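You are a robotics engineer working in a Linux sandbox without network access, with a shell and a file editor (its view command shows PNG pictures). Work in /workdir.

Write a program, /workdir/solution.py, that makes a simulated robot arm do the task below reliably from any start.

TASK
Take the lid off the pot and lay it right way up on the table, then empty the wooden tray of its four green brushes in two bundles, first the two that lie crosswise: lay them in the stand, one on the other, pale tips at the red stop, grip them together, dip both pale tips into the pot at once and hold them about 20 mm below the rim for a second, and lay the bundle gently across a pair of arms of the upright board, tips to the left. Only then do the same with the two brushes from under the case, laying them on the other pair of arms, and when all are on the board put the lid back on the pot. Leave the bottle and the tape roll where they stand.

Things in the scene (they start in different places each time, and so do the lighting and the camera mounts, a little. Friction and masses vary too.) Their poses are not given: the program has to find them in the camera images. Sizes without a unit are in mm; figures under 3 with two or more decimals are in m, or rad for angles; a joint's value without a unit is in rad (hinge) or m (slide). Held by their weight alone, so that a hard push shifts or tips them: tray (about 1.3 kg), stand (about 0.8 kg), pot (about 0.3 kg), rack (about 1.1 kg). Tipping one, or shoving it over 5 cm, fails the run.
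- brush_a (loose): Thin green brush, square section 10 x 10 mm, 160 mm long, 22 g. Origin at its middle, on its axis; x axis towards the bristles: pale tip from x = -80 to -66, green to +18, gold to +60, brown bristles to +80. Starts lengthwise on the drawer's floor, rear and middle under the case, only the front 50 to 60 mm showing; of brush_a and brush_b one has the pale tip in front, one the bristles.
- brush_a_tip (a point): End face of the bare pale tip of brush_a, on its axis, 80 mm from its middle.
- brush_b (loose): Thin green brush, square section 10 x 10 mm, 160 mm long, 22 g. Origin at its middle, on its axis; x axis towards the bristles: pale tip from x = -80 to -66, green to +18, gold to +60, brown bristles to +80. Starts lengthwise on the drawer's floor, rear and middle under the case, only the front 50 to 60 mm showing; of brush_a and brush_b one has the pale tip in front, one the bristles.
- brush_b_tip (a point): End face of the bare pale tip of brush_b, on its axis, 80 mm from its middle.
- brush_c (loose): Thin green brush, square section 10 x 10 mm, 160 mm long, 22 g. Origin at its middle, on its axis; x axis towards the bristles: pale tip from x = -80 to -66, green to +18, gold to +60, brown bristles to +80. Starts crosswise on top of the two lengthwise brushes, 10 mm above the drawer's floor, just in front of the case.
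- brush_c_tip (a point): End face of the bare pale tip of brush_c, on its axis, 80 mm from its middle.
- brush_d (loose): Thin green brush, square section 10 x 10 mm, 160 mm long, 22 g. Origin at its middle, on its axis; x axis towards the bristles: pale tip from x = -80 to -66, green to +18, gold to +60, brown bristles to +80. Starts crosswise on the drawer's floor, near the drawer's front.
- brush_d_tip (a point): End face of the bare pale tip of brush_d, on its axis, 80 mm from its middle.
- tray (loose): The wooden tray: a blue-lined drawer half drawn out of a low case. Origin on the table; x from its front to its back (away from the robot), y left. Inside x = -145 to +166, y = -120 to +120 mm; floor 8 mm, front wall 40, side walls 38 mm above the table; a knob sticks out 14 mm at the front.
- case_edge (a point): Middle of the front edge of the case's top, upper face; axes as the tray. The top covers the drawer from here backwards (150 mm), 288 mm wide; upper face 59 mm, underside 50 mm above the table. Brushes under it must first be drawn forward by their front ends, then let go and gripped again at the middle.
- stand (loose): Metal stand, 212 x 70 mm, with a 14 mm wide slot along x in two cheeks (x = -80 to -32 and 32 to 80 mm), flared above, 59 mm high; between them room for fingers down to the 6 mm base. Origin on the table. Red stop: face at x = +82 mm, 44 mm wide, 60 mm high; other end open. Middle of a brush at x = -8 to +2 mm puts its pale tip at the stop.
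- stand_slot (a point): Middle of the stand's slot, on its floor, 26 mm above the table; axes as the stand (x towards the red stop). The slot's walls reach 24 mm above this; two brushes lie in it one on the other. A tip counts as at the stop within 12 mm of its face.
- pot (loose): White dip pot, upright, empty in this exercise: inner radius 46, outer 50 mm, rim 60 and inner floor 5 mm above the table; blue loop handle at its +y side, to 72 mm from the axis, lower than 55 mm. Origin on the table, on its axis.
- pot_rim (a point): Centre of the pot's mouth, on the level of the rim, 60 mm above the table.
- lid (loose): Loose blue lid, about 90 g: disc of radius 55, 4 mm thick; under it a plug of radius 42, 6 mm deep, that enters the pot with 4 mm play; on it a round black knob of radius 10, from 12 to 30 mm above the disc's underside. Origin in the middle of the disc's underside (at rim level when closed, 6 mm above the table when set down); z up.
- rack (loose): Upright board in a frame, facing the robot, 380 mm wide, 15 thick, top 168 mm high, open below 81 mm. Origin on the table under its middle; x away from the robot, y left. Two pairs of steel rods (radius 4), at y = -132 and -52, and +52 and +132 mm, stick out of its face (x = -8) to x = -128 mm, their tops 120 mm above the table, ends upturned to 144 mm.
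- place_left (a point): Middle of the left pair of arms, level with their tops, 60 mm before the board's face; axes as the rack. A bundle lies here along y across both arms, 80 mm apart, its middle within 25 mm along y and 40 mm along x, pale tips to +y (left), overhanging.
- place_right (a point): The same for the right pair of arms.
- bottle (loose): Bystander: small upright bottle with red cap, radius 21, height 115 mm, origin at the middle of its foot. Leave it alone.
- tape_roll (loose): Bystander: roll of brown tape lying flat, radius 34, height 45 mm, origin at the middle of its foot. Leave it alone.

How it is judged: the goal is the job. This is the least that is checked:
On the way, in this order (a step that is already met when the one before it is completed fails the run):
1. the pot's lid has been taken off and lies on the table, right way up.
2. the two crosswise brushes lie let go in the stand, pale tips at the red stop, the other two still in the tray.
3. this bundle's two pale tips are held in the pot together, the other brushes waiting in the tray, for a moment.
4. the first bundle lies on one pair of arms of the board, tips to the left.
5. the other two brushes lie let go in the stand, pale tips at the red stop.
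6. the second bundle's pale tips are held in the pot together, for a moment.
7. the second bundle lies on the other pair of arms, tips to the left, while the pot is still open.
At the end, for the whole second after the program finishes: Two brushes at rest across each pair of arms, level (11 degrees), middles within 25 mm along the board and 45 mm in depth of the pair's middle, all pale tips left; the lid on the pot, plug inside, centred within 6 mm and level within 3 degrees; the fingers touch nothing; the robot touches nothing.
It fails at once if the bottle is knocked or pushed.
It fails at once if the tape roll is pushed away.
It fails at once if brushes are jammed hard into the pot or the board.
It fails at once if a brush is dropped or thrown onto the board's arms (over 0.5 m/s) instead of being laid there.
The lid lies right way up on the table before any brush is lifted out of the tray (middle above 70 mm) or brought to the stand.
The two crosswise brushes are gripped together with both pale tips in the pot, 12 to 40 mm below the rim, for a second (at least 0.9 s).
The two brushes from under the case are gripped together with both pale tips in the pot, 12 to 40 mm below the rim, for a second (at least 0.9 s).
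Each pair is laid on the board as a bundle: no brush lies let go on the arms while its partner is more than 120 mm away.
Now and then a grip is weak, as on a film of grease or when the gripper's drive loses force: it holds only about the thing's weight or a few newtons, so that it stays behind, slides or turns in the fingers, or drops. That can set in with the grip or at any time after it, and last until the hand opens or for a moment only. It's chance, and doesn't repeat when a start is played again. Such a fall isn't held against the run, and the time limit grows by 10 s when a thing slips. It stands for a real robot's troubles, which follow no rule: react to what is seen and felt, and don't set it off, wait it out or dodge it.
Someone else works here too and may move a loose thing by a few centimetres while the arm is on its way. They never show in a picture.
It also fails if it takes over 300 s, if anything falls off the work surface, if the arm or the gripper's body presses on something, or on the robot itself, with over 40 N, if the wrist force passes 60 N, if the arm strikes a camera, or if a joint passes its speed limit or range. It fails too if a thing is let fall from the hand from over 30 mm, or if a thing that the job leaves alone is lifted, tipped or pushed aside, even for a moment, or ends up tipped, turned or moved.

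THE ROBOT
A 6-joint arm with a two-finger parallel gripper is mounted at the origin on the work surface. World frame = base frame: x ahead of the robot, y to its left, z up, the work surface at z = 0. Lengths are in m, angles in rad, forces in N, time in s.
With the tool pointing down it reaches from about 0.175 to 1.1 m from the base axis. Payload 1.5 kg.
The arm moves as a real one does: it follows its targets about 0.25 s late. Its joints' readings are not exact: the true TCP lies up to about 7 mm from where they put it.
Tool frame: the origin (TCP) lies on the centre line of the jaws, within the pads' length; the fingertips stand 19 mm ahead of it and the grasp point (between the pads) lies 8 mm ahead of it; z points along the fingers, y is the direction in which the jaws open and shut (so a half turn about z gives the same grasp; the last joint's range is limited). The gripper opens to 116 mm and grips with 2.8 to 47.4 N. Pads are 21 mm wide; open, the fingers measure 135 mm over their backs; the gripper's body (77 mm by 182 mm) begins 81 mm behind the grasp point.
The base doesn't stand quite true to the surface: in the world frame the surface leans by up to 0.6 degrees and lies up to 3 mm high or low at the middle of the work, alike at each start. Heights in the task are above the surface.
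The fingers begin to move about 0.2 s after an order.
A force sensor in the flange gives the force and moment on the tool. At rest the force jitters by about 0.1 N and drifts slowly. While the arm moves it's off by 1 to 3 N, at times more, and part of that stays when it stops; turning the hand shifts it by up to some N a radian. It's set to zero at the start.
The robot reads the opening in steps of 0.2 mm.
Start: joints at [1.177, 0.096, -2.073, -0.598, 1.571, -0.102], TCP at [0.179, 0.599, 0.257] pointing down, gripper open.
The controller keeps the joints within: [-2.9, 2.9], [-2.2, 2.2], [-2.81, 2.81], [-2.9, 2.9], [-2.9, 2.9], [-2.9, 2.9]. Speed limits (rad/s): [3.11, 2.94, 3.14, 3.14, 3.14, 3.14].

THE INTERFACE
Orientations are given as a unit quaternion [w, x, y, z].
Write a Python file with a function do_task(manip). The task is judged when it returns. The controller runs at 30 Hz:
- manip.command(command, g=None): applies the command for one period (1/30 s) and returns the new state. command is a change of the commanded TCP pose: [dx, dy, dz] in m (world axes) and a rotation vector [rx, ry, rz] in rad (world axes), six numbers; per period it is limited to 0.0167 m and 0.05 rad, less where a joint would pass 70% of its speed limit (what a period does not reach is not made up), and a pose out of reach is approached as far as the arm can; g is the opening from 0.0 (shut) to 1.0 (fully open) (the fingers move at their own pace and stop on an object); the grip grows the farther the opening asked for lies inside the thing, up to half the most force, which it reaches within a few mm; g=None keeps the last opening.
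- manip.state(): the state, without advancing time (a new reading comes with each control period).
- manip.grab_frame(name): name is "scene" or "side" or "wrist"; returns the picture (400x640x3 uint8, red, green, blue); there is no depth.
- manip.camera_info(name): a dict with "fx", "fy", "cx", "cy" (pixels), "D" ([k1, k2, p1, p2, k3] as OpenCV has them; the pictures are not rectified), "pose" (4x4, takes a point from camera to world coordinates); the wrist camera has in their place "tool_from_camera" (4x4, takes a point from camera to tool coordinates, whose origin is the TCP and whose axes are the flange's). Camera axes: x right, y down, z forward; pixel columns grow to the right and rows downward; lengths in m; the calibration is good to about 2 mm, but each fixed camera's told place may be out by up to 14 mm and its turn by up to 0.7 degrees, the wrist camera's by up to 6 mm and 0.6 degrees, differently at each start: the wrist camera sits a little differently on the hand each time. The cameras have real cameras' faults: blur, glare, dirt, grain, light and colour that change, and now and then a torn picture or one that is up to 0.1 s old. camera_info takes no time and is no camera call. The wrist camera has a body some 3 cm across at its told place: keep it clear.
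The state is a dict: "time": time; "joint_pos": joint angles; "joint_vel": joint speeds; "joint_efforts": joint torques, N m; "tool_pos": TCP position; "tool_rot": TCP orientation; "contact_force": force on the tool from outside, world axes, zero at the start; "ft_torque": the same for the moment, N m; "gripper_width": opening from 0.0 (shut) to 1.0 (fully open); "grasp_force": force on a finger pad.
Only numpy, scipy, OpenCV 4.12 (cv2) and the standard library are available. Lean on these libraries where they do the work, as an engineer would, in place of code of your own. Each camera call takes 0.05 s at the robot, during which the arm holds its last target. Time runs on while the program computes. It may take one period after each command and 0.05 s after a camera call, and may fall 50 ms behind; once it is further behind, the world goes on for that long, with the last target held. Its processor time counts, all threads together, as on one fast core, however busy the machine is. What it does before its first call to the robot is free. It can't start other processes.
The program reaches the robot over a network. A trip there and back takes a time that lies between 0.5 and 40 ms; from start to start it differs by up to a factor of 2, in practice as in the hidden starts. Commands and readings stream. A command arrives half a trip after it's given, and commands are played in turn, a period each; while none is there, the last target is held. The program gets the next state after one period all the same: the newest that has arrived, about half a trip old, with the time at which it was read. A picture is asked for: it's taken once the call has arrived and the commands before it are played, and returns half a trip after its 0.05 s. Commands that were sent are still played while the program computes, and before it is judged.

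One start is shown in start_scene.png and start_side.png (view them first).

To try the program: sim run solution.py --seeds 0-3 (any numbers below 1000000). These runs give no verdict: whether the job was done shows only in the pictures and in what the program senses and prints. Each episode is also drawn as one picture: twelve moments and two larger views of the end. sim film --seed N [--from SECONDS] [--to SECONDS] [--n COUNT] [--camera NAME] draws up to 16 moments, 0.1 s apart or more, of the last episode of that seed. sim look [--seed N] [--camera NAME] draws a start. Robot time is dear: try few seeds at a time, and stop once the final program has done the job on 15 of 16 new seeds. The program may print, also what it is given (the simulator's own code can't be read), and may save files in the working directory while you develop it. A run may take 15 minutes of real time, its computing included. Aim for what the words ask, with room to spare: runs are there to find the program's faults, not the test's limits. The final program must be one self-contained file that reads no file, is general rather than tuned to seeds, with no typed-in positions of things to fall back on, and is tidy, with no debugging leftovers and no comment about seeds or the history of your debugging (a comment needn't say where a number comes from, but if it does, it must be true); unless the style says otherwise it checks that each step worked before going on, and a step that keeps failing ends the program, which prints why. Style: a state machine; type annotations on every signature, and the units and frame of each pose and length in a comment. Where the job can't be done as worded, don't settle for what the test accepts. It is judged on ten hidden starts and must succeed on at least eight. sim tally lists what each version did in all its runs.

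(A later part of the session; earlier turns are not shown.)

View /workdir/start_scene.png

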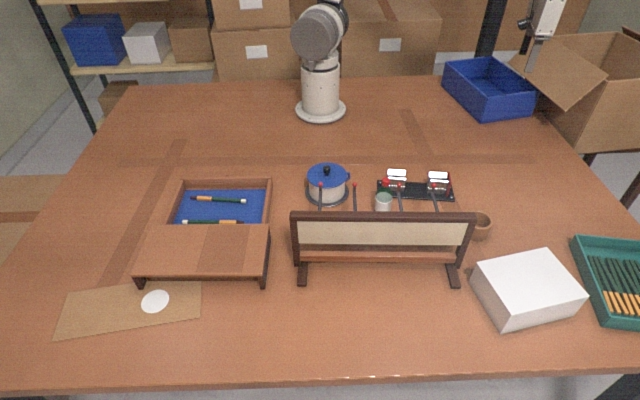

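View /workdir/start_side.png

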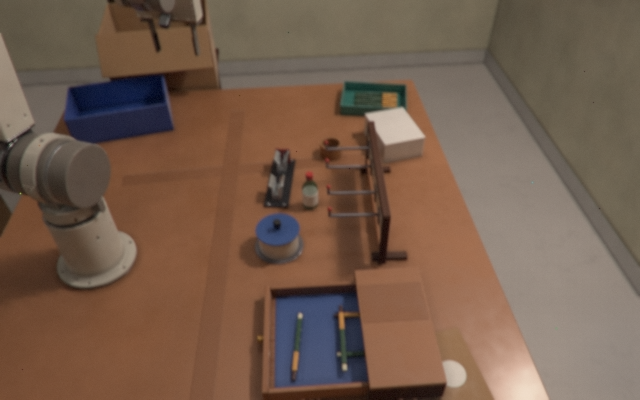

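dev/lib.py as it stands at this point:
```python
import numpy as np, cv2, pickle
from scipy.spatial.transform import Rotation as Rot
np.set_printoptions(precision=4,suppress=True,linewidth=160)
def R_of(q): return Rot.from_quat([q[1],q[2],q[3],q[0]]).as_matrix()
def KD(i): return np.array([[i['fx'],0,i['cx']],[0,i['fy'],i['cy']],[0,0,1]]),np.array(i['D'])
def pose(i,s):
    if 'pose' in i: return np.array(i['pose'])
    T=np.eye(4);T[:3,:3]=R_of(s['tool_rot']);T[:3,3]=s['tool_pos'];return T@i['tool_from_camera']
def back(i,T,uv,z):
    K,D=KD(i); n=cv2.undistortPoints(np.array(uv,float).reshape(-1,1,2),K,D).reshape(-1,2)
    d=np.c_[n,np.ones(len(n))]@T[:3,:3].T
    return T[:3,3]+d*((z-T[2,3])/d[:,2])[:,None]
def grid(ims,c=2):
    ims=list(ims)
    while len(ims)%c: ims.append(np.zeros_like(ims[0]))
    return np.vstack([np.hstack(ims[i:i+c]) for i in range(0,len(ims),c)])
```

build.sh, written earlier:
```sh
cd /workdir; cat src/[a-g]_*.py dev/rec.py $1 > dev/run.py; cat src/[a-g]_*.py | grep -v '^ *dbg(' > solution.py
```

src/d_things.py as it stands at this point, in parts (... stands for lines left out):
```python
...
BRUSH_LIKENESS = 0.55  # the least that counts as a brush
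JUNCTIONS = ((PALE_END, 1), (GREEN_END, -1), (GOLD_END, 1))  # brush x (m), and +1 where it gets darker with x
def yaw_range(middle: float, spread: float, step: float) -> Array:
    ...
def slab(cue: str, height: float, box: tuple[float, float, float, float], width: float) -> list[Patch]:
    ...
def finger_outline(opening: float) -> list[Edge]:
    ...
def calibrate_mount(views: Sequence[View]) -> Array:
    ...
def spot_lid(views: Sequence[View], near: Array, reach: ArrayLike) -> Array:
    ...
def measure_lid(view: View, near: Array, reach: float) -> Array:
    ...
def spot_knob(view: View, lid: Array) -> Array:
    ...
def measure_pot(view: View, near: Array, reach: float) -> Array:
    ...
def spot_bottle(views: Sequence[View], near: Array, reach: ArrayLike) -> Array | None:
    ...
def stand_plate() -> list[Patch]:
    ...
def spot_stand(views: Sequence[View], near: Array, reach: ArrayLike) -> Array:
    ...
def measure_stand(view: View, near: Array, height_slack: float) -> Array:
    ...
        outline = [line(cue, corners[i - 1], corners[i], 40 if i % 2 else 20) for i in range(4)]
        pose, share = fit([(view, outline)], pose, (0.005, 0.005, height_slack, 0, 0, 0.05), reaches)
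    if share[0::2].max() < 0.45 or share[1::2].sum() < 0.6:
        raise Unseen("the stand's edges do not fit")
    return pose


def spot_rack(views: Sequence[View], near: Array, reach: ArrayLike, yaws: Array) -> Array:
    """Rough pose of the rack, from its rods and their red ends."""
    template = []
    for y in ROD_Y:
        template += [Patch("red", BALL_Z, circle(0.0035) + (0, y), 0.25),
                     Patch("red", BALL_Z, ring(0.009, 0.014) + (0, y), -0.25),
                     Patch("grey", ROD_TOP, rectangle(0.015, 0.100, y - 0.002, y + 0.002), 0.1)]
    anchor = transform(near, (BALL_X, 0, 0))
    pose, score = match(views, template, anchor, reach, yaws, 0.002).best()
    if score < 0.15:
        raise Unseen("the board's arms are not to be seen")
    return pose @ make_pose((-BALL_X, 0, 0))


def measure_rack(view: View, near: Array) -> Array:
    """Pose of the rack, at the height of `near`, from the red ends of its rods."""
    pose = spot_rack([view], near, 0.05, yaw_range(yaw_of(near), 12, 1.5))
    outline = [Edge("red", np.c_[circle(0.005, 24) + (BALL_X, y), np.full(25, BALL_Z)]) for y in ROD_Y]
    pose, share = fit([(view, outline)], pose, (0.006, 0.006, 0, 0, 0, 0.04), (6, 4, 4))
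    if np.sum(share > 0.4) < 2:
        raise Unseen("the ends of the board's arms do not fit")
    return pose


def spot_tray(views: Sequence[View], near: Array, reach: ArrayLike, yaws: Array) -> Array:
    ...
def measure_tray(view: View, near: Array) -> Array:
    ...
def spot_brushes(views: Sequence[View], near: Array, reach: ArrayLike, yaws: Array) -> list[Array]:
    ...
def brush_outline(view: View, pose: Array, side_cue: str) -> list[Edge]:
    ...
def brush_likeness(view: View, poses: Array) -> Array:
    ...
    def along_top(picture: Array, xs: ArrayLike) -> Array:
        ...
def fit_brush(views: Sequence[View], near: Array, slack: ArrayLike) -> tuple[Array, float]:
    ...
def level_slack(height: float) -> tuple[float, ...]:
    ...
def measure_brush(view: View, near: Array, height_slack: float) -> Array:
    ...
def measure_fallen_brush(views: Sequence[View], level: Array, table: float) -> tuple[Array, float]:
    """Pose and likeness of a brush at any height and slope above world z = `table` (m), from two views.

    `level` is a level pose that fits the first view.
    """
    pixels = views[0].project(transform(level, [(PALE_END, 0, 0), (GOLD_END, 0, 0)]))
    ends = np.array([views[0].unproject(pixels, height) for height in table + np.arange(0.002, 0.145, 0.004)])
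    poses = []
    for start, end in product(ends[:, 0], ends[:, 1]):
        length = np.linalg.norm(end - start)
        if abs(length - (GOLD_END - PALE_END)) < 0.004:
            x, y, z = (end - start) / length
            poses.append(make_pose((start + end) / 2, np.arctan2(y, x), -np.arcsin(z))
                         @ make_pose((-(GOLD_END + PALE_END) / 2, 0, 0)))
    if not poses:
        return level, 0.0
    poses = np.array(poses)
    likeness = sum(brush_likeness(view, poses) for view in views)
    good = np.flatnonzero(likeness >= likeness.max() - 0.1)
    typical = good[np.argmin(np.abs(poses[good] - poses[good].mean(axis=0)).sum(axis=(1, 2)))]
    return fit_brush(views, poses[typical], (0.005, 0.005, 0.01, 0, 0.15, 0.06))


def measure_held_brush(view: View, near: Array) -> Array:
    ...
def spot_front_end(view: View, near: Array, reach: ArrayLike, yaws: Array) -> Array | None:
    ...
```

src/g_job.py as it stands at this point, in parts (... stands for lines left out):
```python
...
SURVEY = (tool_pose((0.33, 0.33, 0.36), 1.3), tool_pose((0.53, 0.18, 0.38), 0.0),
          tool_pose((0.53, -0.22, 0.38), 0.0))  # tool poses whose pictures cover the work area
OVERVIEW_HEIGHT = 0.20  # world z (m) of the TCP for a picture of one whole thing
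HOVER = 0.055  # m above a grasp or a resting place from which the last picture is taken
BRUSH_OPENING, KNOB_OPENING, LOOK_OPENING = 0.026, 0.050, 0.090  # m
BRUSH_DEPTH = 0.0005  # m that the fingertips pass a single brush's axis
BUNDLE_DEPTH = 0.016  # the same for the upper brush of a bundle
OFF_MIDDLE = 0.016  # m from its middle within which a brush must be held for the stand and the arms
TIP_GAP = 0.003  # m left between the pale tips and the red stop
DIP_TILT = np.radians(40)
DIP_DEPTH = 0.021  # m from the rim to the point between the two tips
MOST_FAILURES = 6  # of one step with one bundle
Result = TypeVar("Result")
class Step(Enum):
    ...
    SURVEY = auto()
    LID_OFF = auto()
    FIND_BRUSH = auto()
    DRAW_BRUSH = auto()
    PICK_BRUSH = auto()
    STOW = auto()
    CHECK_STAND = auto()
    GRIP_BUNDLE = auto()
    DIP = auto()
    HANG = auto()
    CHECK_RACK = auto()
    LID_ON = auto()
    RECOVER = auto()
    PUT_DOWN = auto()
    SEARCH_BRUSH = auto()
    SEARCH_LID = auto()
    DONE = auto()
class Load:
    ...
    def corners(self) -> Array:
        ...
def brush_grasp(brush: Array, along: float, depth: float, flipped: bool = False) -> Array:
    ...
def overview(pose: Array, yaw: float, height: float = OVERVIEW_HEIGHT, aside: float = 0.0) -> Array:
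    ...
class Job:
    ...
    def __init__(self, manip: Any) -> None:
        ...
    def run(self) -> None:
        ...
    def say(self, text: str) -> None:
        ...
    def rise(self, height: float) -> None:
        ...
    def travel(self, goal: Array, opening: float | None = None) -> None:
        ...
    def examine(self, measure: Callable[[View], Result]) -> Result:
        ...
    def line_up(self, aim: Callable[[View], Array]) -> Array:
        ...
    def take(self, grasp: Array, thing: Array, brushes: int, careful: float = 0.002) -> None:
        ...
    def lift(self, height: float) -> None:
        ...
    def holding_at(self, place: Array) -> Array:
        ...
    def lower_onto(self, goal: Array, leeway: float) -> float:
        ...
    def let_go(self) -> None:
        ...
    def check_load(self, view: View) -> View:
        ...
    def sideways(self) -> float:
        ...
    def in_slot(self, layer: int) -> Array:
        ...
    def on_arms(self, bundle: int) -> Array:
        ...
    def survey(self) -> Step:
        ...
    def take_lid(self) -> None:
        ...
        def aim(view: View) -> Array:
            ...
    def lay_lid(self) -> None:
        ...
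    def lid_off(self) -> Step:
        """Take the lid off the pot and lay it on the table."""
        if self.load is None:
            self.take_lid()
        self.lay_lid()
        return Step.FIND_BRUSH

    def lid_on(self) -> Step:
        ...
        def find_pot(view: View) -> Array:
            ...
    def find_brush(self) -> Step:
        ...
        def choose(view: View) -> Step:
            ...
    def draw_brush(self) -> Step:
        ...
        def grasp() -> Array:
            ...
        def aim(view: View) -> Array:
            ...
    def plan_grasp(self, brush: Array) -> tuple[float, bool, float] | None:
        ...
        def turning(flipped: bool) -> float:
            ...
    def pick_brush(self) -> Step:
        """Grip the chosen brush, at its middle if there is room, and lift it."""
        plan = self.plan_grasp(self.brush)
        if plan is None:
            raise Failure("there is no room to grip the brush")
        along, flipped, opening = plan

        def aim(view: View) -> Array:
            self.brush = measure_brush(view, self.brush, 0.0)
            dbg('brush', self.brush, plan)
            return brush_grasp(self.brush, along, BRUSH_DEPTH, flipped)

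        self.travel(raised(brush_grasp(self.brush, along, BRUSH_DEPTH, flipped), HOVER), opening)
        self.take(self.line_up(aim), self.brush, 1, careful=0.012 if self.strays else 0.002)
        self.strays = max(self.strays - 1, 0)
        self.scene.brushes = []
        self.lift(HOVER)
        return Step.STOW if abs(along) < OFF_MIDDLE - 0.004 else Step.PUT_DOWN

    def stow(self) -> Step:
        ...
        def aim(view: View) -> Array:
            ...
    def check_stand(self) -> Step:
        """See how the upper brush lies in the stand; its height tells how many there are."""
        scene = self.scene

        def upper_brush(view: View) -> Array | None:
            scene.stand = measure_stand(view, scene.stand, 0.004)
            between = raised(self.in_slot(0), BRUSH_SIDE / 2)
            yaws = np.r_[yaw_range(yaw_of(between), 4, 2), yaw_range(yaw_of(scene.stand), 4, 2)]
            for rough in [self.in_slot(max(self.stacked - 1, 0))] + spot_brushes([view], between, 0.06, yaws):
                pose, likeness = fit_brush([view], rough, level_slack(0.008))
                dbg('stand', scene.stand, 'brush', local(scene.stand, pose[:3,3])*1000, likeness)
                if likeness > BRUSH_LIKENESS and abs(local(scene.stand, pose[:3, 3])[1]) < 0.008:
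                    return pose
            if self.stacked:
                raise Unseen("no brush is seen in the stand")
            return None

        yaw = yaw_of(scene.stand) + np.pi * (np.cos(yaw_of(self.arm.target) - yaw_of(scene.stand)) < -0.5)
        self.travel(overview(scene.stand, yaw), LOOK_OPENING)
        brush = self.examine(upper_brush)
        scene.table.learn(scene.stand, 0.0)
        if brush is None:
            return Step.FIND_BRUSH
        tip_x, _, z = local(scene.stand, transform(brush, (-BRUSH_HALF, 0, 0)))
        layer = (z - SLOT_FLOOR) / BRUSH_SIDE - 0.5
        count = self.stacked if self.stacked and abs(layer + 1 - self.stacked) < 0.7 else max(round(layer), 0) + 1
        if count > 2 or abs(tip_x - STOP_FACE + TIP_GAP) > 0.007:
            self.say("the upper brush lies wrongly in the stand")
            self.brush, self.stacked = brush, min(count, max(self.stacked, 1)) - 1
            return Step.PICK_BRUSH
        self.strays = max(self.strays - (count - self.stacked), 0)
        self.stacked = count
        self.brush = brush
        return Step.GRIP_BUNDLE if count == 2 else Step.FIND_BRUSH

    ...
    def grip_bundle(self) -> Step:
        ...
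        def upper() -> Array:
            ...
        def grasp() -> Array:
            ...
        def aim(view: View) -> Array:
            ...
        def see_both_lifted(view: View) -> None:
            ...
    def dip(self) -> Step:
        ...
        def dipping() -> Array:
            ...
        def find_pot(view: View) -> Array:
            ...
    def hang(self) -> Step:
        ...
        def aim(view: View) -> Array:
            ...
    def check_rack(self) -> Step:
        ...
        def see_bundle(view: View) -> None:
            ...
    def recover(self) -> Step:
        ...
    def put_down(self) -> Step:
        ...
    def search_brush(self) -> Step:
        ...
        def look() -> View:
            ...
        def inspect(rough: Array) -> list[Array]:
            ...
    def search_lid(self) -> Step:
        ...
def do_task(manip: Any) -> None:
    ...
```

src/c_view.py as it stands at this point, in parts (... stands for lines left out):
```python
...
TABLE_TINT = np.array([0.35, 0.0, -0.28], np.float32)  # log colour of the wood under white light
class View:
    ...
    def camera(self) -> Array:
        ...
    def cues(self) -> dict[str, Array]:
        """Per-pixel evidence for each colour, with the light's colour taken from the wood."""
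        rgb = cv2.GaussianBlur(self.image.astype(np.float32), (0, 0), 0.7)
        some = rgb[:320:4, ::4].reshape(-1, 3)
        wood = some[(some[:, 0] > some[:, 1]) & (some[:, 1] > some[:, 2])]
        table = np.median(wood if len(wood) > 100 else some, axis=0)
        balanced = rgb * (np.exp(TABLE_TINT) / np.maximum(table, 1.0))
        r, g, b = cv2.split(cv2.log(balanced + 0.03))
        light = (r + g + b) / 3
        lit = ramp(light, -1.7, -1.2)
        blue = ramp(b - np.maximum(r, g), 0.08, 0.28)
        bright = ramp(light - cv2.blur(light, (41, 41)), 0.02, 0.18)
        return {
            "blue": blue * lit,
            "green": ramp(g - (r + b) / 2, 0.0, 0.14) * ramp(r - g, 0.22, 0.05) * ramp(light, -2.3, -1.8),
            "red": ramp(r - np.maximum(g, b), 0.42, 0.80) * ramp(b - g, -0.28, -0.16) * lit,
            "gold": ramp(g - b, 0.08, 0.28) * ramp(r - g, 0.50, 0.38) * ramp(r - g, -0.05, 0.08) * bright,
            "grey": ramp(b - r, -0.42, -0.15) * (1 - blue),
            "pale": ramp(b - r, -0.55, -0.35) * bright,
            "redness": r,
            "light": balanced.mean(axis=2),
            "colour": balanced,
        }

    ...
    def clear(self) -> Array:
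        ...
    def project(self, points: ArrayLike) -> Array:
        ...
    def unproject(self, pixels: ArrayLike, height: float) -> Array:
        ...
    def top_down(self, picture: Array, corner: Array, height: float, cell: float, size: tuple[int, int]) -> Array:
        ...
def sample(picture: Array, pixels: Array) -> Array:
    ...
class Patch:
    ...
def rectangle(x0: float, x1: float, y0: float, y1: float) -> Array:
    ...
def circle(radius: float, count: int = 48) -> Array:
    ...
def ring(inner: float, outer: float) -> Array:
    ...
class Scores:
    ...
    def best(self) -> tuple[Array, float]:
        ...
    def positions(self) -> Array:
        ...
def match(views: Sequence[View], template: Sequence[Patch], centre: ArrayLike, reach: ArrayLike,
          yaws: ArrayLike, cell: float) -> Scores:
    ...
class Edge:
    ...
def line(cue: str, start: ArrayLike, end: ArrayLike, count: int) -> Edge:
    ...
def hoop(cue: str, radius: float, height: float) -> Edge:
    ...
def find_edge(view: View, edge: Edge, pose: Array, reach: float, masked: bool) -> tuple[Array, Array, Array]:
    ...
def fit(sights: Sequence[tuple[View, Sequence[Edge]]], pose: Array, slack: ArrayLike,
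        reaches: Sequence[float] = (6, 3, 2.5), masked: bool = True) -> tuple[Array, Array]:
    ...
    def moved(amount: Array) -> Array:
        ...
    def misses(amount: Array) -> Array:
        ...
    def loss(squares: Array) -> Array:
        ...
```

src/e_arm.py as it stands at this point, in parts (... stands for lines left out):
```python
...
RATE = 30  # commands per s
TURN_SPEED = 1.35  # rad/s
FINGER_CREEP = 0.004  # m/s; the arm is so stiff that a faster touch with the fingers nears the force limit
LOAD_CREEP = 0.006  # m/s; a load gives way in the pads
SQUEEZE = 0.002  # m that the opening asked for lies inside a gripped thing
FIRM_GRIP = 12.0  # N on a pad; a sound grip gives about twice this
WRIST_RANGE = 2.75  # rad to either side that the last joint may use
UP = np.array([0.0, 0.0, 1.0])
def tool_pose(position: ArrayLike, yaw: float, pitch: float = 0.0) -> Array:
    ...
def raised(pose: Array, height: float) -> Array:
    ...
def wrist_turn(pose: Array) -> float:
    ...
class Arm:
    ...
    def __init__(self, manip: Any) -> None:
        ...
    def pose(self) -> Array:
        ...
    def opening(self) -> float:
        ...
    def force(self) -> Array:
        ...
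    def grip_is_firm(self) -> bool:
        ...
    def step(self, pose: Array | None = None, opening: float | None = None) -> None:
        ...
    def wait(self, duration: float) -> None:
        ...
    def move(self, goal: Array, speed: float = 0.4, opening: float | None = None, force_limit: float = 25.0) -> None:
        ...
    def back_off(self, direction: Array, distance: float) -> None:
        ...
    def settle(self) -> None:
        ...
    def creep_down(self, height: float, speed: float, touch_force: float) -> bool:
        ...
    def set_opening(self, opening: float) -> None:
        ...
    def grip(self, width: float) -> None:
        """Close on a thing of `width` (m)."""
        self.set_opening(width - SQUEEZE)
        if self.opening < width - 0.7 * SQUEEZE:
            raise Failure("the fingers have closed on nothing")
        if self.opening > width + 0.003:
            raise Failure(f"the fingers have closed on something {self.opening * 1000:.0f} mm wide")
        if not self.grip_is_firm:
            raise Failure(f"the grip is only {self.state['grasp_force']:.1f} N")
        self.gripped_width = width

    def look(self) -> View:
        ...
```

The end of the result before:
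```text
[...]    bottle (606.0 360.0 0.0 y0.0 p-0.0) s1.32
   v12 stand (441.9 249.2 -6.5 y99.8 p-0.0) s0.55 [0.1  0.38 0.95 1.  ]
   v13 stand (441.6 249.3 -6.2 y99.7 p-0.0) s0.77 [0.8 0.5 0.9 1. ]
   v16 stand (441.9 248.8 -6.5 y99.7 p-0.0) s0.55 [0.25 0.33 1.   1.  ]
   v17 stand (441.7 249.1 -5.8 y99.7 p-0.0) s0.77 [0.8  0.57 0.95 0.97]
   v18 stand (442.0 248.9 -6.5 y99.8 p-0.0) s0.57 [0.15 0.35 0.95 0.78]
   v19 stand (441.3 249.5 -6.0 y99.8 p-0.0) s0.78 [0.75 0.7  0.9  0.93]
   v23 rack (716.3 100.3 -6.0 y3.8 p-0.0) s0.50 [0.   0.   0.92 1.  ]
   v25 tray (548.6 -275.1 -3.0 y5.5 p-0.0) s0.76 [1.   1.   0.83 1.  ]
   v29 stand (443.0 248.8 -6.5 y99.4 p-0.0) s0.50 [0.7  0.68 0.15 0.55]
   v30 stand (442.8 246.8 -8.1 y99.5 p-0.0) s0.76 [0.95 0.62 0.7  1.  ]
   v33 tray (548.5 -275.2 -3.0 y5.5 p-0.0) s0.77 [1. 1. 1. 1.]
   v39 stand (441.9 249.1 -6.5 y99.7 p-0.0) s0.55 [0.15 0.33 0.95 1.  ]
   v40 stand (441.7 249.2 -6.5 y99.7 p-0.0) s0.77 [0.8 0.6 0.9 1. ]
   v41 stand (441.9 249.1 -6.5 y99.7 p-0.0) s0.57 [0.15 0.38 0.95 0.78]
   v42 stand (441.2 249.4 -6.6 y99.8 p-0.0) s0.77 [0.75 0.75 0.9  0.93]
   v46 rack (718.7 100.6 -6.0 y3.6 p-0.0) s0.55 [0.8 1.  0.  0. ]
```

```bash
cd /workdir && python3 - <<'EOF'
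s=open('src/d_things.py').read()
s=s.replace('''def spot_rack(''','''def facing_stop(view: View, stand: Array) -> Array:
    """The stand's pose, turned by half a turn if the red stop shows at its other end."""
    stop = box_corners(STOP_FACE + np.array([0.001, 0.003]), np.linspace(-0.018, 0.018, 10), STOP_TOP)
    poses = stand, stand @ make_pose((0, 0, 0), np.pi)
    red = [sample(view.cues["red"], view.project(transform(pose, stop))[None]).mean() for pose in poses]
    dbg('red', *red)
    return poses[int(red[1] > red[0] + 0.1)]


def spot_rack(''')
open('src/d_things.py','w').write(s)
s=open('src/g_job.py').read()
s=s.replace("        self.lay_lid()\n        return Step.FIND_BRUSH","        self.lay_lid()\n        return Step.CHECK_STAND")
s=s.replace("scene.stand = measure_stand(view, scene.stand, 0.004)","scene.stand = facing_stop(view, measure_stand(view, scene.table.under(scene.stand), 0.003))")
s=s.replace('''        yaw = yaw_of(scene.stand) + np.pi * (np.cos(yaw_of(self.arm.target) - yaw_of(scene.stand)) < -0.5)
        self.travel(overview(scene.stand, yaw), LOOK_OPENING)''','''        self.travel(overview(scene.stand, yaw_of(scene.stand)), LOOK_OPENING)''')
open('src/g_job.py','w').write(s)
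EOF
cat > dev/brief.sh <<'EOF'
grep -E "^seed|peaks|failed|looking|giving|done|tips are|wrongly|not held|early|Error|Trace|data/r_|FLOOR|SEARCH|PUT_DOWN" $1
EOF
sh dev/build.sh; time sim run dev/run.py --seeds 4-7 > logs2.txt; sh dev/brief.sh logs2.txt; grep -E " (touch|hung|held|red|left) " logs2.txt | awk '{$1="";print}' | sort | cut -c1-40 | paste - - - -
```

```text
seed 4: ran (188.57 s, 3.21 s of it while the program computed)
  peaks (forces smoothed over 0.04 s; joint_speed as a share of its limit): {'wrist_N': 9.65, 'joint_speed': 0.56}
    /workdir/data/r_220689538.pkl
      31.3 s  PICK_BRUSH failed: the thing has slipped out of the fingers
      32.4 s  SEARCH_BRUSH
      86.2 s  the tips are 16 and 24 mm below the rim
     161.8 s  the tips are 16 and 24 mm below the rim
     187.2 s  the job is done
seed 5: ran (190.52 s, 3.11 s of it while the program computed)
  peaks (forces smoothed over 0.04 s; joint_speed as a share of its limit): {'wrist_N': 9.39, 'joint_speed': 0.58}
    /workdir/data/r_220689439.pkl
      74.0 s  the tips are 16 and 24 mm below the rim
     121.0 s  GRIP_BUNDLE failed: the grip has gone weak
     163.9 s  the tips are 16 and 24 mm below the rim
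     189.2 s  the job is done
seed 6: ran (190.36 s, 2.89 s of it while the program computed)
  peaks (forces smoothed over 0.04 s; joint_speed as a share of its limit): {'wrist_N': 10.95, 'joint_speed': 0.56}
    /workdir/data/r_220689861.pkl
      72.2 s  the tips are 16 and 24 mm below the rim
      98.5 s  PICK_BRUSH failed: the thing has slipped out of the fingers
      99.6 s  SEARCH_BRUSH
     161.8 s  the tips are 16 and 24 mm below the rim
     165.5 s  looking again: the ends of the board's arms do not fit
     189.0 s  the job is done
seed 7: ran (178.29 s, 2.29 s of it while the program computed)
  peaks (forces smoothed over 0.04 s; joint_speed as a share of its limit): {'wrist_N': 10.92, 'joint_speed': 0.54}
    /workdir/data/r_220689689.pkl
      72.3 s  the tips are 16 and 24 mm below the rim
     149.4 s  the tips are 16 and 24 mm below the rim
     153.3 s  looking again: the ends of the board's arms do not fit
     176.9 s  the job is done
seed 4 drawn, picture: /workdir/pics/film_20_4.png
seed 5 drawn, picture: /workdir/pics/film_20_5.png
seed 6 drawn, picture: /workdir/pics/film_20_6.png
seed 7 drawn, picture: /workdir/pics/film_20_7.png
 held -0.001279 -1.051 1	 held -0.001422 -3.172 1	 held -0.004696 -0.9254 1	 held -0.005831 -1.387 1
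 held -0.03212 -0.7659 1	 held -0.04074 -0.2746 1	 held -0.04118 -0.7363 1	 held -0.04996 -0.8357 1
 held -0.05632 -0.772 1	 held -0.06734 -1.14 1	 held -0.07273 -0.5171 1	 held -0.1697 -1.094 1
 held -0.1911 -1.022 1	 held -0.1914 -0.8099 1	 held -0.198 -0.642 1	 held -0.2142 -0.8247 1
 held -0.2175 0.4371 1	 held -0.2764 -1.806 1	 held -0.2844 -0.7204 1	 held -0.2904 -0.6477 1
 held -0.4094 6.345 1	 held -0.4126 2.487 1	 held -0.4664 1.133 1	 held -0.5497 0.7349 1
 held -0.6343 -0.6159 1	 held -0.7702 1.067 1	 held -1.302 0.5536 1	 held -1.346 -0.2457 1
 held -1.933 -0.4879 1	 held -2.343 1.015 1	 held 0.0117 -1.322 1	 held 0.02323 -0.7546 1
 held 0.02551 -1.342 1	 held 0.03898 -2.358 1	 held 0.04722 -1.259 1	 held 0.0473 -3.444 1
 held 0.04918 -0.5887 1	 held 0.05753 1.241 1	 held 0.06375 -1.608 1	 held 0.0669 0.528 1
 held 0.08567 -0.8431 1	 held 0.096 -1.25 1	 held 0.1293 -0.6126 1	 held 0.1832 -1.469 1
 held 0.1855 -1.593 1	 held 0.1959 -0.88 1	 held 0.2231 -1.135 1	 held 0.2892 -0.9641 1
 held 0.7248 -1.186 1	 held 0.7449 -2.05 1	 held 0.7464 -2.48 1	 held 0.9548 -4.285 1
 held 1.022 0.01239 1	 held 1.058 -3.901 1	 held 1.082 -2.131 1	 held 1.141 -0.4061 1
 held 1.208 -1.297 1	 held 1.238 -1.874 1	 hung [-0.2 0.9 2.6]	 hung [-0.2 0.9 2.8]
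 hung [-0.8 0.2 1.9]	 hung [-0.8 0.6 1.8]	 hung [-1.1 -0. 1.3]	 hung [-1.1 0. 2.1]
 hung [-1.3 0.1 -0.4]	 hung [-1.4 0.5 4.1]	 left 0	 left 0
 left 0	 left 0	 left 0	 left 0
 left 0	 left 0	 red 0 0.0004594	 red 0.2411 0.001097
 red 0.2504 0.002586	 red 0.2504 0.004182	 red 0.2546 0.01022	 red 0.2703 0
 red 0.2713 0.001584	 red 0.3209 0	 red 0.3524 0	 red 0.3843 0
 red 0.3876 0	 red 0.5613 0	 red 0.567 0	 red 0.5785 0
 red 0.5831 0	 red 0.5957 0	 red 0.8905 0	 red 0.8944 0
 red 0.8971 0	 red 0.9182 0	 red 0.9206 0	 touch [ 0.1 0.4 -0.8]
 touch [ 0.1 0.8 -0.4]	 touch [ 0.4 0.5 -1.5]	 touch [ 0.5 0.5 -0.1]	 touch [-0.2 0.4 1.6]
 touch [-0.2 0.5 3.7]	 touch [-0.335 0.165 -0.211]	 touch [-0.4 0.4 1. ]	 touch [-0.423 0.163 0.486]
 touch [-0.5 0.5 0.6]	 touch [-0.6 0.5 0.1]	 touch [-0.8 0.5 -1.8]	 touch [0.2 0.8 0.1]
 touch [0.295 0.395 0.06 ]	 touch [0.3 0.4 1. ]	 touch [0.3 0.4 1.9]	 touch [0.3 0.5 1.7]
 touch [0.3 0.7 0.6]	 touch [0.393 0.447 0.029]	 touch [0.4 0.4 1.2]	 touch [0.4 0.4 2.3]
 touch [0.4 0.5 0.6]	 touch [0.4 0.5 1.7]	 touch [0.5 0.4 0.8]	 touch [0.5 0.4 1.6]
 touch [0.5 0.5 0.7]	 touch [0.5 0.5 0.9]	 touch [0.5 0.5 2.8]	 touch [0.5 0.6 0.2]
 touch [0.5 0.6 1.2]	 touch [0.6 0.4 1. ]	 touch [0.6 0.7 0. ]	

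real	4m19.465s
user	0m0.029s
sys	0m0.008s
```

```bash
cd /workdir && cat > dev/ends.py <<'EOF'
import sys,re,cv2,numpy as np
sys.path.insert(0,'dev');import lib
ims=[]
for fn in sys.argv[1:]:
  for s,p in re.findall(r'seed (\d+) drawn, picture: (\S+)',open(fn).read()):
    im=cv2.imread(p)[675:,600:]; im=im[40:420,200:600].copy()
    cv2.putText(im,s,(5,20),0,.7,(0,255,255),2); ims.append(im)
cv2.imwrite('pics/ends.png',lib.grid(ims,4))
EOF
python3 dev/ends.py logs2.txt; grep -B3 -A3 -E "6.345|0.5 3.7" logs2.txt; grep -A3 "looking again" logs2.txt;  python3 -c "
exec(open('dev/ld.py').read())
ims=[]
for n,t in ((689861,165.5),(689689,153.3)):
  V,L=load(n);v=min(V,key=lambda v:abs(v.time-t));ims+=[v,cue(v,('red','green','grey'))]
show(ims)
np.set_printoptions(precision=2,suppress=True,linewidth=200)
for n,a,b in ((689538,30.3,31.4),(689861,97.3,98.6),(689439,118.3,121.1)):
  V,L=load(n);m=(L[:,0]>a)&(L[:,0]<b)
  print(np.c_[L[m][:,0],L[m][:,3]*1000,L[m][:,9:12]][::3].T)
"
```

View /workdir/pics/ends.png

View /workdir/pics/t.png

```text
              v29 brush (498.0 -347.2 12.7 y-8.3 p0.2) (-2.7755575615628914e-17, True, 0.026)
              v29 take [-0.   0.5 -0.6] w 0.009498 F 23.69 room 8.162
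     112.6 s  STOW
              v30 held -0.4094 6.345 1
              v30 stand (413.1 -20.3 -5.6 y95.2 p-0.0)
              v30 touch [-0.2  0.5  3.7]
     118.3 s  CHECK_STAND
     165.5 s  looking again: the ends of the board's arms do not fit
              v44 held -0.005831 -1.387 1
              v44 rack (711.0 108.7 -7.3 y-0.4 p-0.0) -0.007298
              v44 touch [0.5 0.4 0.8]
--
     153.3 s  looking again: the ends of the board's arms do not fit
              v40 held 0.0669 0.528 1
              v40 rack (696.4 60.5 -8.4 y-4.0 p-0.0) -0.00847
              v40 touch [0.4 0.4 2.3]
[[30.32 30.43 30.52 30.62 30.73 30.82 30.93 31.02 31.12 31.23 31.32]
 [37.06 36.65 36.34 36.21 36.17 36.16 36.18 36.17 36.76 41.61 51.81]
 [-0.2  -0.28 -0.04 -0.15  0.25  0.22  0.26  0.08 -0.29 -0.85 -0.01]
 [26.03 26.03 25.84 16.91  9.88  9.88  9.88 10.07 10.07  9.88  8.36]
 [ 0.    0.    0.    0.   23.36 23.35  5.62  1.52  1.49  1.49  0.  ]]
[[97.33 97.43 97.53 97.63 97.73 97.83 97.93 98.03 98.13 98.23 98.33 98.43 98.53]
 [29.4  29.   28.61 28.21 27.91 27.76 27.73 27.73 27.73 27.73 28.17 32.46 41.91]
 [ 0.   -0.06  0.24 -0.1   0.09  0.02  0.12  0.55  0.4   0.41 -0.37 -1.11 -0.42]
 [26.03 26.03 26.03 26.03 26.03 17.86  9.69  9.69  9.88 10.07 10.07 10.07  8.36]
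 [ 0.    0.    0.    0.    0.    0.   23.74 23.69  9.96  0.57  0.48  0.47  0.  ]]
[[118.33 118.43 118.53 118.63 118.73 118.83 118.93 119.03 119.13 119.23 119.33 119.43 119.53 119.63 119.73 119.83 119.93 120.03 120.13 120.23 120.33 120.43 120.53 120.63 120.73 120.83 120.93 121.03]
 [ 23.82  23.9   26.66  34.48  45.09  55.86  65.65  72.42  75.61  75.68  73.3   68.13  60.92  53.66  46.6   39.68  33.41  28.72  26.4   25.52  25.67  25.89  25.91  25.85  25.82  25.82  25.8   25.79]
 [ -0.16  -0.48  -0.7   -1.26  -1.84  -0.69  -0.81  -0.52  -0.41  -0.59  -0.51  -0.25   0.09   0.47  -0.34  -0.29  -0.5    0.16   0.12  -0.48  -0.41  -0.3   -0.44  -0.55  -0.5   -0.52  -0.28  -0.36]
 [  9.88   9.88   9.88   9.88   9.88   9.88   9.88   9.88   9.88   9.88   9.88   9.88   9.88   9.88   9.88   9.88   9.88   9.88   9.88   9.88   9.88   9.88   9.88   9.88  13.49  20.71  21.66  21.85]
 [  9.81   9.46   9.45   9.45   9.45   9.45   9.45   9.45   9.45   9.45   9.45   9.45   9.45   9.45   9.45   9.45   9.45   9.45   9.45   9.45   9.45   9.45   9.45   9.45   0.     0.     0.     0.  ]]
```

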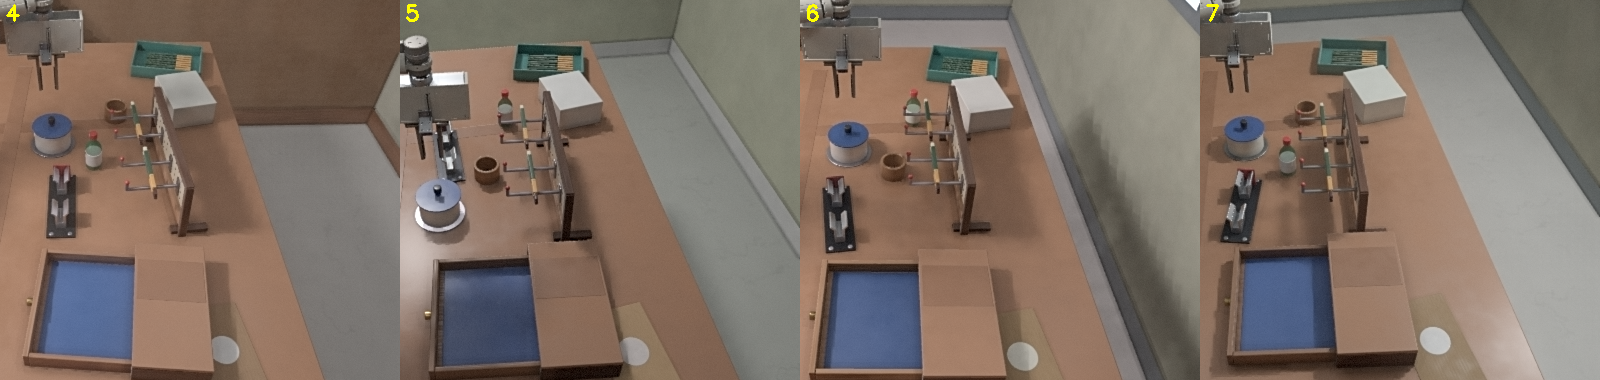

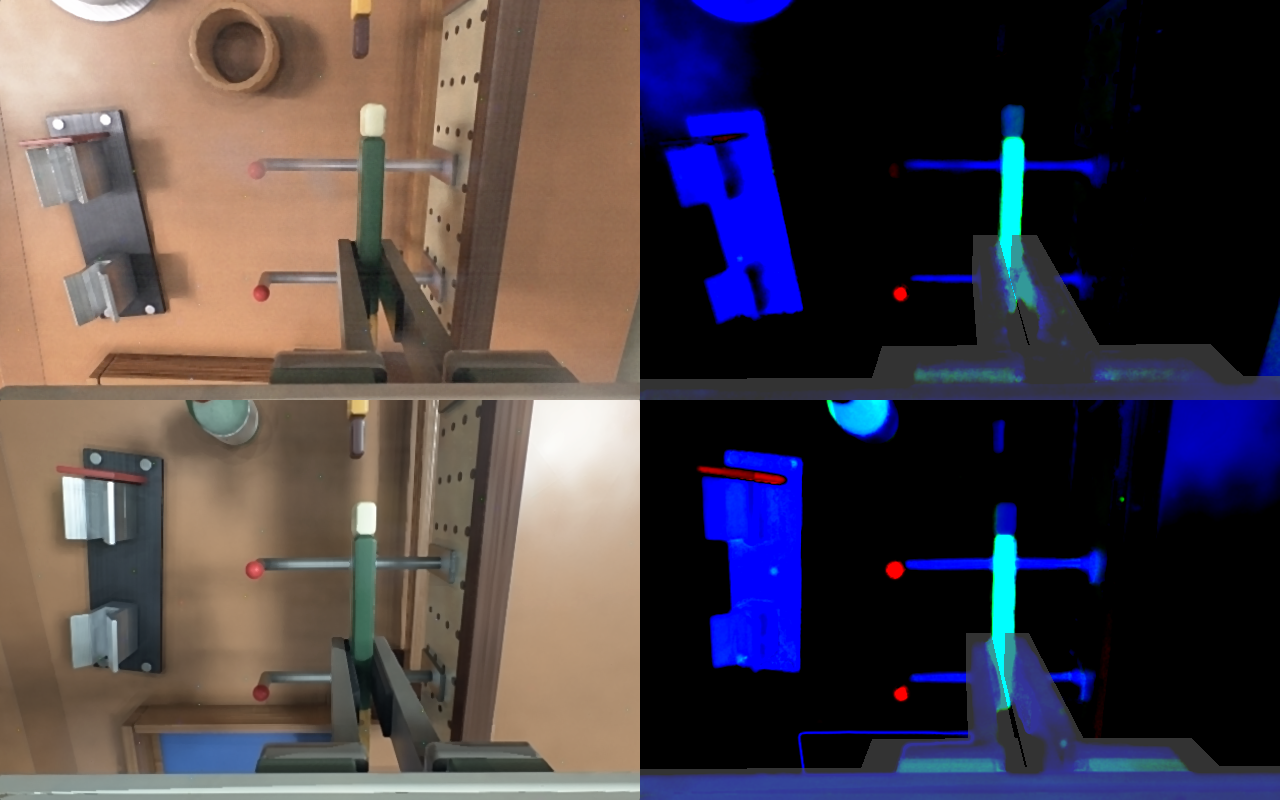

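```bash
cd /workdir && python3 - <<'EOF'
s=open('src/c_view.py').read()
s=s.replace('"red": ramp(r - np.maximum(g, b), 0.42, 0.80) * ramp(b - g, -0.28, -0.16) * lit,','"red": ramp((r + b) / 2 - g, 0.10, 0.30) * ramp(r - g, 0.20, 0.35) * lit,')
open('src/c_view.py','w').write(s)
s=open('src/d_things.py').read()
s=s.replace("(0.006, 0.006, 0, 0, 0, 0.04), (6, 4, 4))","(0.006, 0.006, 0.001, 0, 0, 0.04), (6, 5))")
s=s.replace('''        raise Unseen("the ends of the board's arms do not fit")
    return pose''','''        raise Unseen("the ends of the board's arms do not fit")
    return make_pose((*pose[:2, 3], near[2, 3]), yaw_of(pose))''')
s=s.replace('''    return fit_brush(views, poses[typical], (0.005, 0.005, 0.01, 0, 0.15, 0.06))
''','''    pose, likeness = fit_brush(views, poses[typical], (0.005, 0.005, 0.01, 0, 0.15, 0.06))
    if abs(pitch_of(pose)) < np.radians(3.5):  # a level brush's length tells its height more exactly
        pose, _ = fit_brush(views[:1], make_pose(pose[:3, 3], yaw_of(pose)), level_slack(0.004))
    return pose, likeness
''')
open('src/d_things.py','w').write(s)
s=open('src/e_arm.py').read()
s=s.replace('''        self.set_opening(width - SQUEEZE)
''','''        self.set_opening(width - SQUEEZE)
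        self.wait(0.15)
''')
open('src/e_arm.py','w').write(s)
s=open('src/g_job.py').read()
s=s.replace('''        along, flipped, opening = plan
''','''        along, flipped, opening = plan
        depth, careful = (0.004, 0.012) if self.strays else (BRUSH_DEPTH, 0.002)  # a stray's height is less sure
''').replace("return brush_grasp(self.brush, along, BRUSH_DEPTH, flipped)","return brush_grasp(self.brush, along, depth, flipped)").replace("raised(brush_grasp(self.brush, along, BRUSH_DEPTH, flipped), HOVER)","raised(brush_grasp(self.brush, along, depth, flipped), HOVER)").replace("careful=0.012 if self.strays else 0.002)","careful)")
open('src/g_job.py','w').write(s)
EOF
python3 dev/replay.py survey,rack 689861 689689 689538 689439 232892 232887 900402 | grep -v -E "lid|tray"
cat > dev/inject.py <<'EOF'
# opens the fingers for a moment at chosen points, as a slip would
PLAN=eval(open('/workdir/dev/plan.txt').read())
_say=Job.say;_st=Arm.step;J={}
class _Stop(BaseException): pass
def say(self,text):
    _say(self,text); J['job']=self
    if text in Step.__members__: J['step']=text;J['t']=self.arm.state['time']
    if self.bundles_done>=PLAN['stop'] and not J.get('todo') and text=='FIND_BRUSH': raise _Stop()
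def step(self,pose=None,opening=None):
    job=J.get('job')
    if job and hasattr(job,'scene'):
        if 'todo' not in J:
            key=min(PLAN['by'],key=lambda k:np.hypot(k[0]-job.scene.rack[0,3]*1000,k[1]-job.scene.rack[1,3]*1000)+abs(k[2]-job.scene.stand[1,3]*1000))
            J['todo']=list(PLAN['by'][key])
        if J.get('n',0)>0:
            J['n']-=1; opening=J['w']+(.003 if J['n'] else -.002)
        elif J['todo'] and self.gripped_width and J['step']==J['todo'][0][0] and eval(J['todo'][0][1],globals(),dict(job=job,p=self.pose,s=job.scene,t=self.state['time']-J['t'])):
            print('INJECT',J['todo'].pop(0),_f(self.pose)); J['n']=10;J['w']=self.gripped_width
    try: _st(self,pose,opening)
    except Dropped: J['n']=0; raise
Job.say=say;Arm.step=step
_do2=do_task
def do_task(manip):
    try: _do2(manip)
    except _Stop: print('stopped by harness')
EOF
cat > dev/plan.txt <<'EOF'
dict(stop=1,by={
(729,87,8):[('STOW','p[1,3]>-0.2'),('DIP','pitch_of(p)>0.68 and p[2,3]<0.11')],
(714,79,232):[('LID_OFF','gap(p,s.pot)>0.03'),('STOW','p[1,3]>-0.08'),('HANG','t>0.1')],
(714,108,-16):[('STOW','t>2.0 and gap(p,s.stand)<0.03'),('DIP','t>0.5')],
(696,60,8):[('LID_OFF','gap(p,s.pot)>0.002 and p[2,3]>.11'),('DIP','pitch_of(p)>0.4')],
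})
EOF
sh dev/build.sh dev/inject.py; time sim run dev/run.py --seeds 4-7 > logs3.txt; grep -E "^seed|peaks|failed|looking|giving|done|tips are|wrongly|not held|early|Error|Trace|data/r_|INJECT|SEARCH|PUT_DOWN|stray|harness" logs3.txt
```

```text
689861
   stand (412.0 -16.0 0.0 y95.0 p-0.0) s0.61
   rack (710.0 110.0 0.0 y0.0 p-0.0) s0.68
   bottle (612.0 350.0 0.0 y0.0 p-0.0) s1.30
   v20 rack (710.1 108.5 -6.0 y-0.1 p0.0) s0.35 [0. 0. 1. 1.]
   v43 rack (710.9 109.5 -6.0 y-0.2 p0.0) s0.34 [1. 1. 0. 0.]
   v44 rack (711.8 109.1 -6.0 y-0.4 p0.0) s0.50 [1. 1. 0. 0.]
689689
   stand (412.0 8.0 0.0 y80.0 p-0.0) s0.71
   rack (695.7 61.1 0.0 y-4.0 p-0.0) s0.91
   bottle (538.0 128.0 0.0 y0.0 p-0.0) s1.41
   v20 rack (696.0 59.6 -6.0 y-4.3 p0.0) s0.53 [0. 0. 1. 1.]
   v39 rack (697.9 60.1 -6.0 y-4.3 p0.0) s0.52 [1. 1. 0. 0.]
   v40 rack (697.7 60.3 -6.0 y-4.3 p0.0) s0.55 [1. 1. 0. 0.]
689538
   stand (456.0 8.0 0.0 y90.0 p-0.0) s0.73
   rack (727.3 91.4 0.0 y6.0 p-0.0) s0.66
   bottle (542.0 152.0 0.0 y0.0 p-0.0) s1.30
   v24 rack (728.2 86.5 -6.0 y4.0 p-0.0) s0.49 [0. 0. 1. 1.]
   v43 rack (729.9 87.8 -6.0 y4.1 p-0.0) s0.51 [1. 1. 0. 0.]
689439
   stand (448.0 236.0 0.0 y95.0 p-0.0) s0.46
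   rack (713.9 79.5 0.0 y-2.0 p-0.0) s0.76
   bottle (618.0 352.0 0.0 y0.0 p-0.0) s1.31
   v20 rack (712.7 76.7 -6.0 y-3.2 p0.0) s0.53 [0.   0.   0.88 1.  ]
   v42 rack (714.5 78.0 -6.0 y-2.8 p0.0) s0.53 [0.8  0.92 0.   0.  ]
232892
   stand (436.0 24.0 0.0 y85.0 p-0.0) s0.69
   rack (718.0 110.0 0.0 y0.0 p-0.0) s0.63
   bottle (542.0 150.0 0.0 y0.0 p-0.0) s1.11
   v20 rack (719.7 106.1 -6.0 y-1.9 p0.0) s0.54 [0. 0. 1. 1.]
232887
   stand (436.0 248.0 0.0 y100.0 p-0.0) s0.67
   rack (717.9 114.5 0.0 y2.0 p-0.0) s0.87
   bottle (538.0 154.0 0.0 y0.0 p-0.0) s1.36
   v20 rack (719.0 110.9 -6.0 y0.5 p-0.0) s0.53 [0. 0. 1. 1.]
   v21 rack (719.2 111.3 -6.0 y0.6 p-0.0) s0.63 [0.   0.   0.88 1.  ]
900402
   stand (440.0 252.0 0.0 y100.0 p-0.0) s0.56
   rack (717.3 105.4 0.0 y6.0 p-0.0) s0.79
   bottle (606.0 360.0 0.0 y0.0 p-0.0) s1.34
   v23 rack (717.0 100.3 -6.0 y3.9 p-0.0) s0.53 [0. 0. 1. 1.]
   v46 rack (718.8 101.6 -6.0 y4.0 p-0.0) s0.57 [0.8 1.  0.  0. ]
seed 4: ran (157.94 s, 3.57 s of it while the program computed)
  peaks (forces smoothed over 0.04 s; joint_speed as a share of its limit): {'wrist_N': 15.04, 'joint_speed': 0.56}
    /workdir/data/r_221017147.pkl
    INJECT ('STOW', 'p[1,3]>-0.2') (538.7 -198.5 210.3 y-35.1 p0.0)
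      33.5 s  STOW failed: the thing has slipped out of the fingers
      34.1 s  SEARCH_BRUSH
              v11 stray (510.2 -61.1 4.2 y-136.0 p0.0) (510.8 -60.8 5.4 y-136.3 p-5.2) 1
    INJECT ('DIP', 'pitch_of(p)>0.68 and p[2,3]<0.11') (436.1 206.8 107.5 y96.0 p39.8)
      85.4 s  DIP failed: the brush has moved in the fingers
      85.9 s  RECOVER failed: the thing has slipped out of the fingers
      87.6 s  SEARCH_BRUSH
              v26 stray (429.5 218.4 2.1 y-84.0 p0.0) (427.8 223.7 57.0 y-85.0 p-35.6) 1
     109.8 s  SEARCH_BRUSH
              v32 stray (429.7 224.0 2.1 y-80.0 p0.0) (427.9 226.4 47.0 y-83.2 p-20.8) 1
     119.2 s  looking again: the brush is not where it was expected
     147.3 s  the tips are 16 and 24 mm below the rim
    stopped by harness
seed 5: ran (224.0 s, 7.74 s of it while the program computed)
  peaks (forces smoothed over 0.04 s; joint_speed as a share of its limit): {'wrist_N': 47.37, 'joint_speed': 0.55}
    /workdir/data/r_221016890.pkl
    INJECT ('LID_OFF', 'gap(p,s.pot)>0.03') (406.9 50.2 138.2 y87.4 p-0.1)
      14.6 s  LID_OFF failed: the thing has slipped out of the fingers
      15.6 s  SEARCH_LID
      41.4 s  PICK_BRUSH failed: the thing has slipped out of the fingers
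      42.4 s  SEARCH_BRUSH
              v13 stray (570.1 -279.3 7.1 y84.0 p-0.0) (569.4 -279.0 18.9 y85.0 p-0.0) 1
    INJECT ('STOW', 'p[1,3]>-0.08') (523.7 -77.7 209.4 y-20.6 p0.1)
      60.2 s  STOW failed: the thing has slipped out of the fingers
      60.9 s  SEARCH_BRUSH
              v17 stray (566.8 85.1 4.2 y-164.0 p0.0) (566.8 86.1 -0.4 y-165.8 p0.0) 1
      75.0 s  PUT_DOWN
      84.5 s  SEARCH_BRUSH
              v21 stray (297.6 367.7 1.3 y-168.0 p0.0) (297.9 366.2 -2.2 y-168.3 p0.0) 1
      98.2 s  PICK_BRUSH failed: the grip is only 6.5 N
      99.3 s  SEARCH_BRUSH
              v25 stray (297.2 367.5 1.2 y-168.0 p0.0) (297.7 366.7 -3.0 y-170.0 p0.0) 1
     153.8 s  the tips are 16 and 24 mm below the rim
    INJECT ('HANG', 't>0.1') (417.5 -23.1 187.3 y87.9 p6.6)
     156.0 s  HANG failed: the thing has slipped out of the fingers
     156.7 s  SEARCH_BRUSH
              v40 stray (431.4 4.3 4.8 y-84.0 p0.0) (430.6 6.0 55.6 y-81.6 p-15.0) 0.9038
              v40 stray (413.4 4.3 4.8 y-92.0 p0.0) (415.2 3.3 38.3 y-93.4 p15.4) 0.5354
     172.0 s  PICK_BRUSH failed: the fingers have closed on nothing
     173.4 s  SEARCH_BRUSH
              v44 stray (430.3 6.1 4.8 y-84.0 p0.0) (430.9 6.1 54.1 y-81.9 p-14.7) 0.925
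              v44 stray (414.3 4.1 4.8 y-92.0 p0.0) (415.8 3.6 36.3 y-92.3 p13.8) 0.5227
     188.2 s  PICK_BRUSH failed: the fingers have closed on nothing
     189.6 s  SEARCH_BRUSH
              v48 stray (414.4 4.1 4.8 y-92.0 p0.0) (416.3 3.9 34.8 y-91.8 p13.2) 0.5234
              v48 stray (430.4 6.1 4.8 y-84.0 p0.0) (430.8 6.1 54.5 y-81.9 p-14.9) 0.9217
     204.4 s  PICK_BRUSH failed: the fingers have closed on nothing
     205.8 s  SEARCH_BRUSH
              v52 stray (430.4 6.1 4.8 y-84.0 p0.0) (431.5 6.5 28.1 y-83.3 p6.6) 0.582
              v52 stray (414.4 4.1 4.8 y-92.0 p0.0) (416.7 3.7 35.3 y-91.2 p13.8) 0.5511
     215.0 s  looking again: the brush is not where it was expected
     216.6 s  looking again: the brush is not where it was expected
     219.6 s  looking again: the brush is not where it was expected
     221.2 s  looking again: the brush is not where it was expected
     222.6 s  PICK_BRUSH failed: the brush is not where it was expected
     222.6 s  giving up: PICK_BRUSH has failed 6 times, the last time as the brush is not where it was expected
seed 6: stopped at 133.73 s: the force at the wrist passed 60 N (133.73 s, 5.58 s of it while the program computed)
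  peaks (forces smoothed over 0.04 s; joint_speed as a share of its limit): {'wrist_N': 63.45, 'joint_speed': 0.46}
    /workdir/data/r_221016740.pkl
    INJECT ('STOW', 't>2.0 and gap(p,s.stand)<0.03') (426.6 -44.1 212.0 y80.7 p-0.0)
      36.3 s  STOW failed: the thing has slipped out of the fingers
    INJECT ('DIP', 't>0.5') (469.8 -24.5 207.9 y93.7 p-0.1)
      63.3 s  DIP failed: the thing has slipped out of the fingers
      64.3 s  SEARCH_BRUSH
              v18 stray (512.6 149.3 3.0 y-100.0 p0.0) (513.2 149.3 -1.8 y-100.2 p0.0) 1
              v18 stray (490.6 141.3 3.0 y-128.0 p0.0) (491.7 142.3 5.2 y-127.9 p5.7) 1
      78.0 s  PICK_BRUSH failed: the fingers have closed on nothing
      79.2 s  SEARCH_BRUSH
              v22 stray (514.3 148.8 3.0 y-100.0 p0.0) (514.2 149.5 -1.0 y-100.4 p0.0) 1
              v22 stray (490.3 142.8 3.0 y-128.0 p0.0) (490.2 142.2 4.7 y-126.0 p4.8) 0.9918
      93.3 s  PICK_BRUSH failed: the fingers have closed on nothing
      94.4 s  SEARCH_BRUSH
              v26 stray (514.2 148.7 3.0 y-100.0 p0.0) (514.9 149.3 -1.4 y-101.0 p0.0) 1
              v26 stray (490.2 142.7 3.0 y-124.0 p0.0) (489.5 142.0 3.7 y-123.6 p4.2) 0.9726
     108.0 s  PICK_BRUSH failed: the fingers have closed on nothing
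     109.2 s  SEARCH_BRUSH
              v30 stray (514.3 148.8 3.0 y-100.0 p0.0) (515.5 149.5 -1.0 y-100.7 p0.0) 0.7863
              v30 stray (488.3 142.8 3.0 y-124.0 p0.0) (488.4 142.1 3.2 y-121.9 p3.9) 0.9833
     123.0 s  PICK_BRUSH failed: the fingers have closed on nothing
     124.1 s  SEARCH_BRUSH
              v34 stray (516.2 148.8 3.0 y-100.0 p0.0) (516.8 149.1 -1.7 y-101.7 p0.0) 1
              v34 stray (480.2 144.8 3.0 y-116.0 p0.0) (481.5 145.6 -1.8 y-114.1 p0.0) 1
seed 7: stopped at 106.67 s: the force at the wrist passed 60 N (106.67 s, 3.03 s of it while the program computed)
  peaks (forces smoothed over 0.04 s; joint_speed as a share of its limit): {'wrist_N': 60.9, 'joint_speed': 0.46}
    /workdir/data/r_221016858.pkl
    INJECT ('LID_OFF', 'gap(p,s.pot)>0.002 and p[2,3]>.11') (427.0 242.6 110.4 y86.0 p0.1)
      15.0 s  LID_OFF failed: the thing has slipped out of the fingers
      16.0 s  SEARCH_LID
      59.9 s  PICK_BRUSH failed: the grip is only 1.8 N
    INJECT ('DIP', 'pitch_of(p)>0.4') (443.1 198.7 146.7 y85.6 p24.0)
      88.7 s  DIP failed: the thing has slipped out of the fingers
      90.4 s  SEARCH_BRUSH
              v24 stray (449.4 223.2 2.4 y-76.0 p0.0) (445.5 225.9 50.5 y-80.8 p-22.8) 1
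              v24 stray (429.4 219.2 2.4 y-88.0 p0.0) (427.2 225.8 51.7 y-87.8 p-8.3) 0.6667
     104.2 s  PICK_BRUSH failed: the arm cannot reach the pose
     105.2 s  RECOVER failed: the hand has run into something
     106.2 s  RECOVER failed: the hand has run into something
seed 4 drawn, picture: /workdir/pics/film_24_4.png
seed 5 drawn, picture: /workdir/pics/film_24_5.png
seed 6 drawn, picture: /workdir/pics/film_24_6.png
seed 7 drawn, picture: /workdir/pics/film_24_7.png

real	5m12.745s
user	0m0.054s
sys	0m0.005s
```

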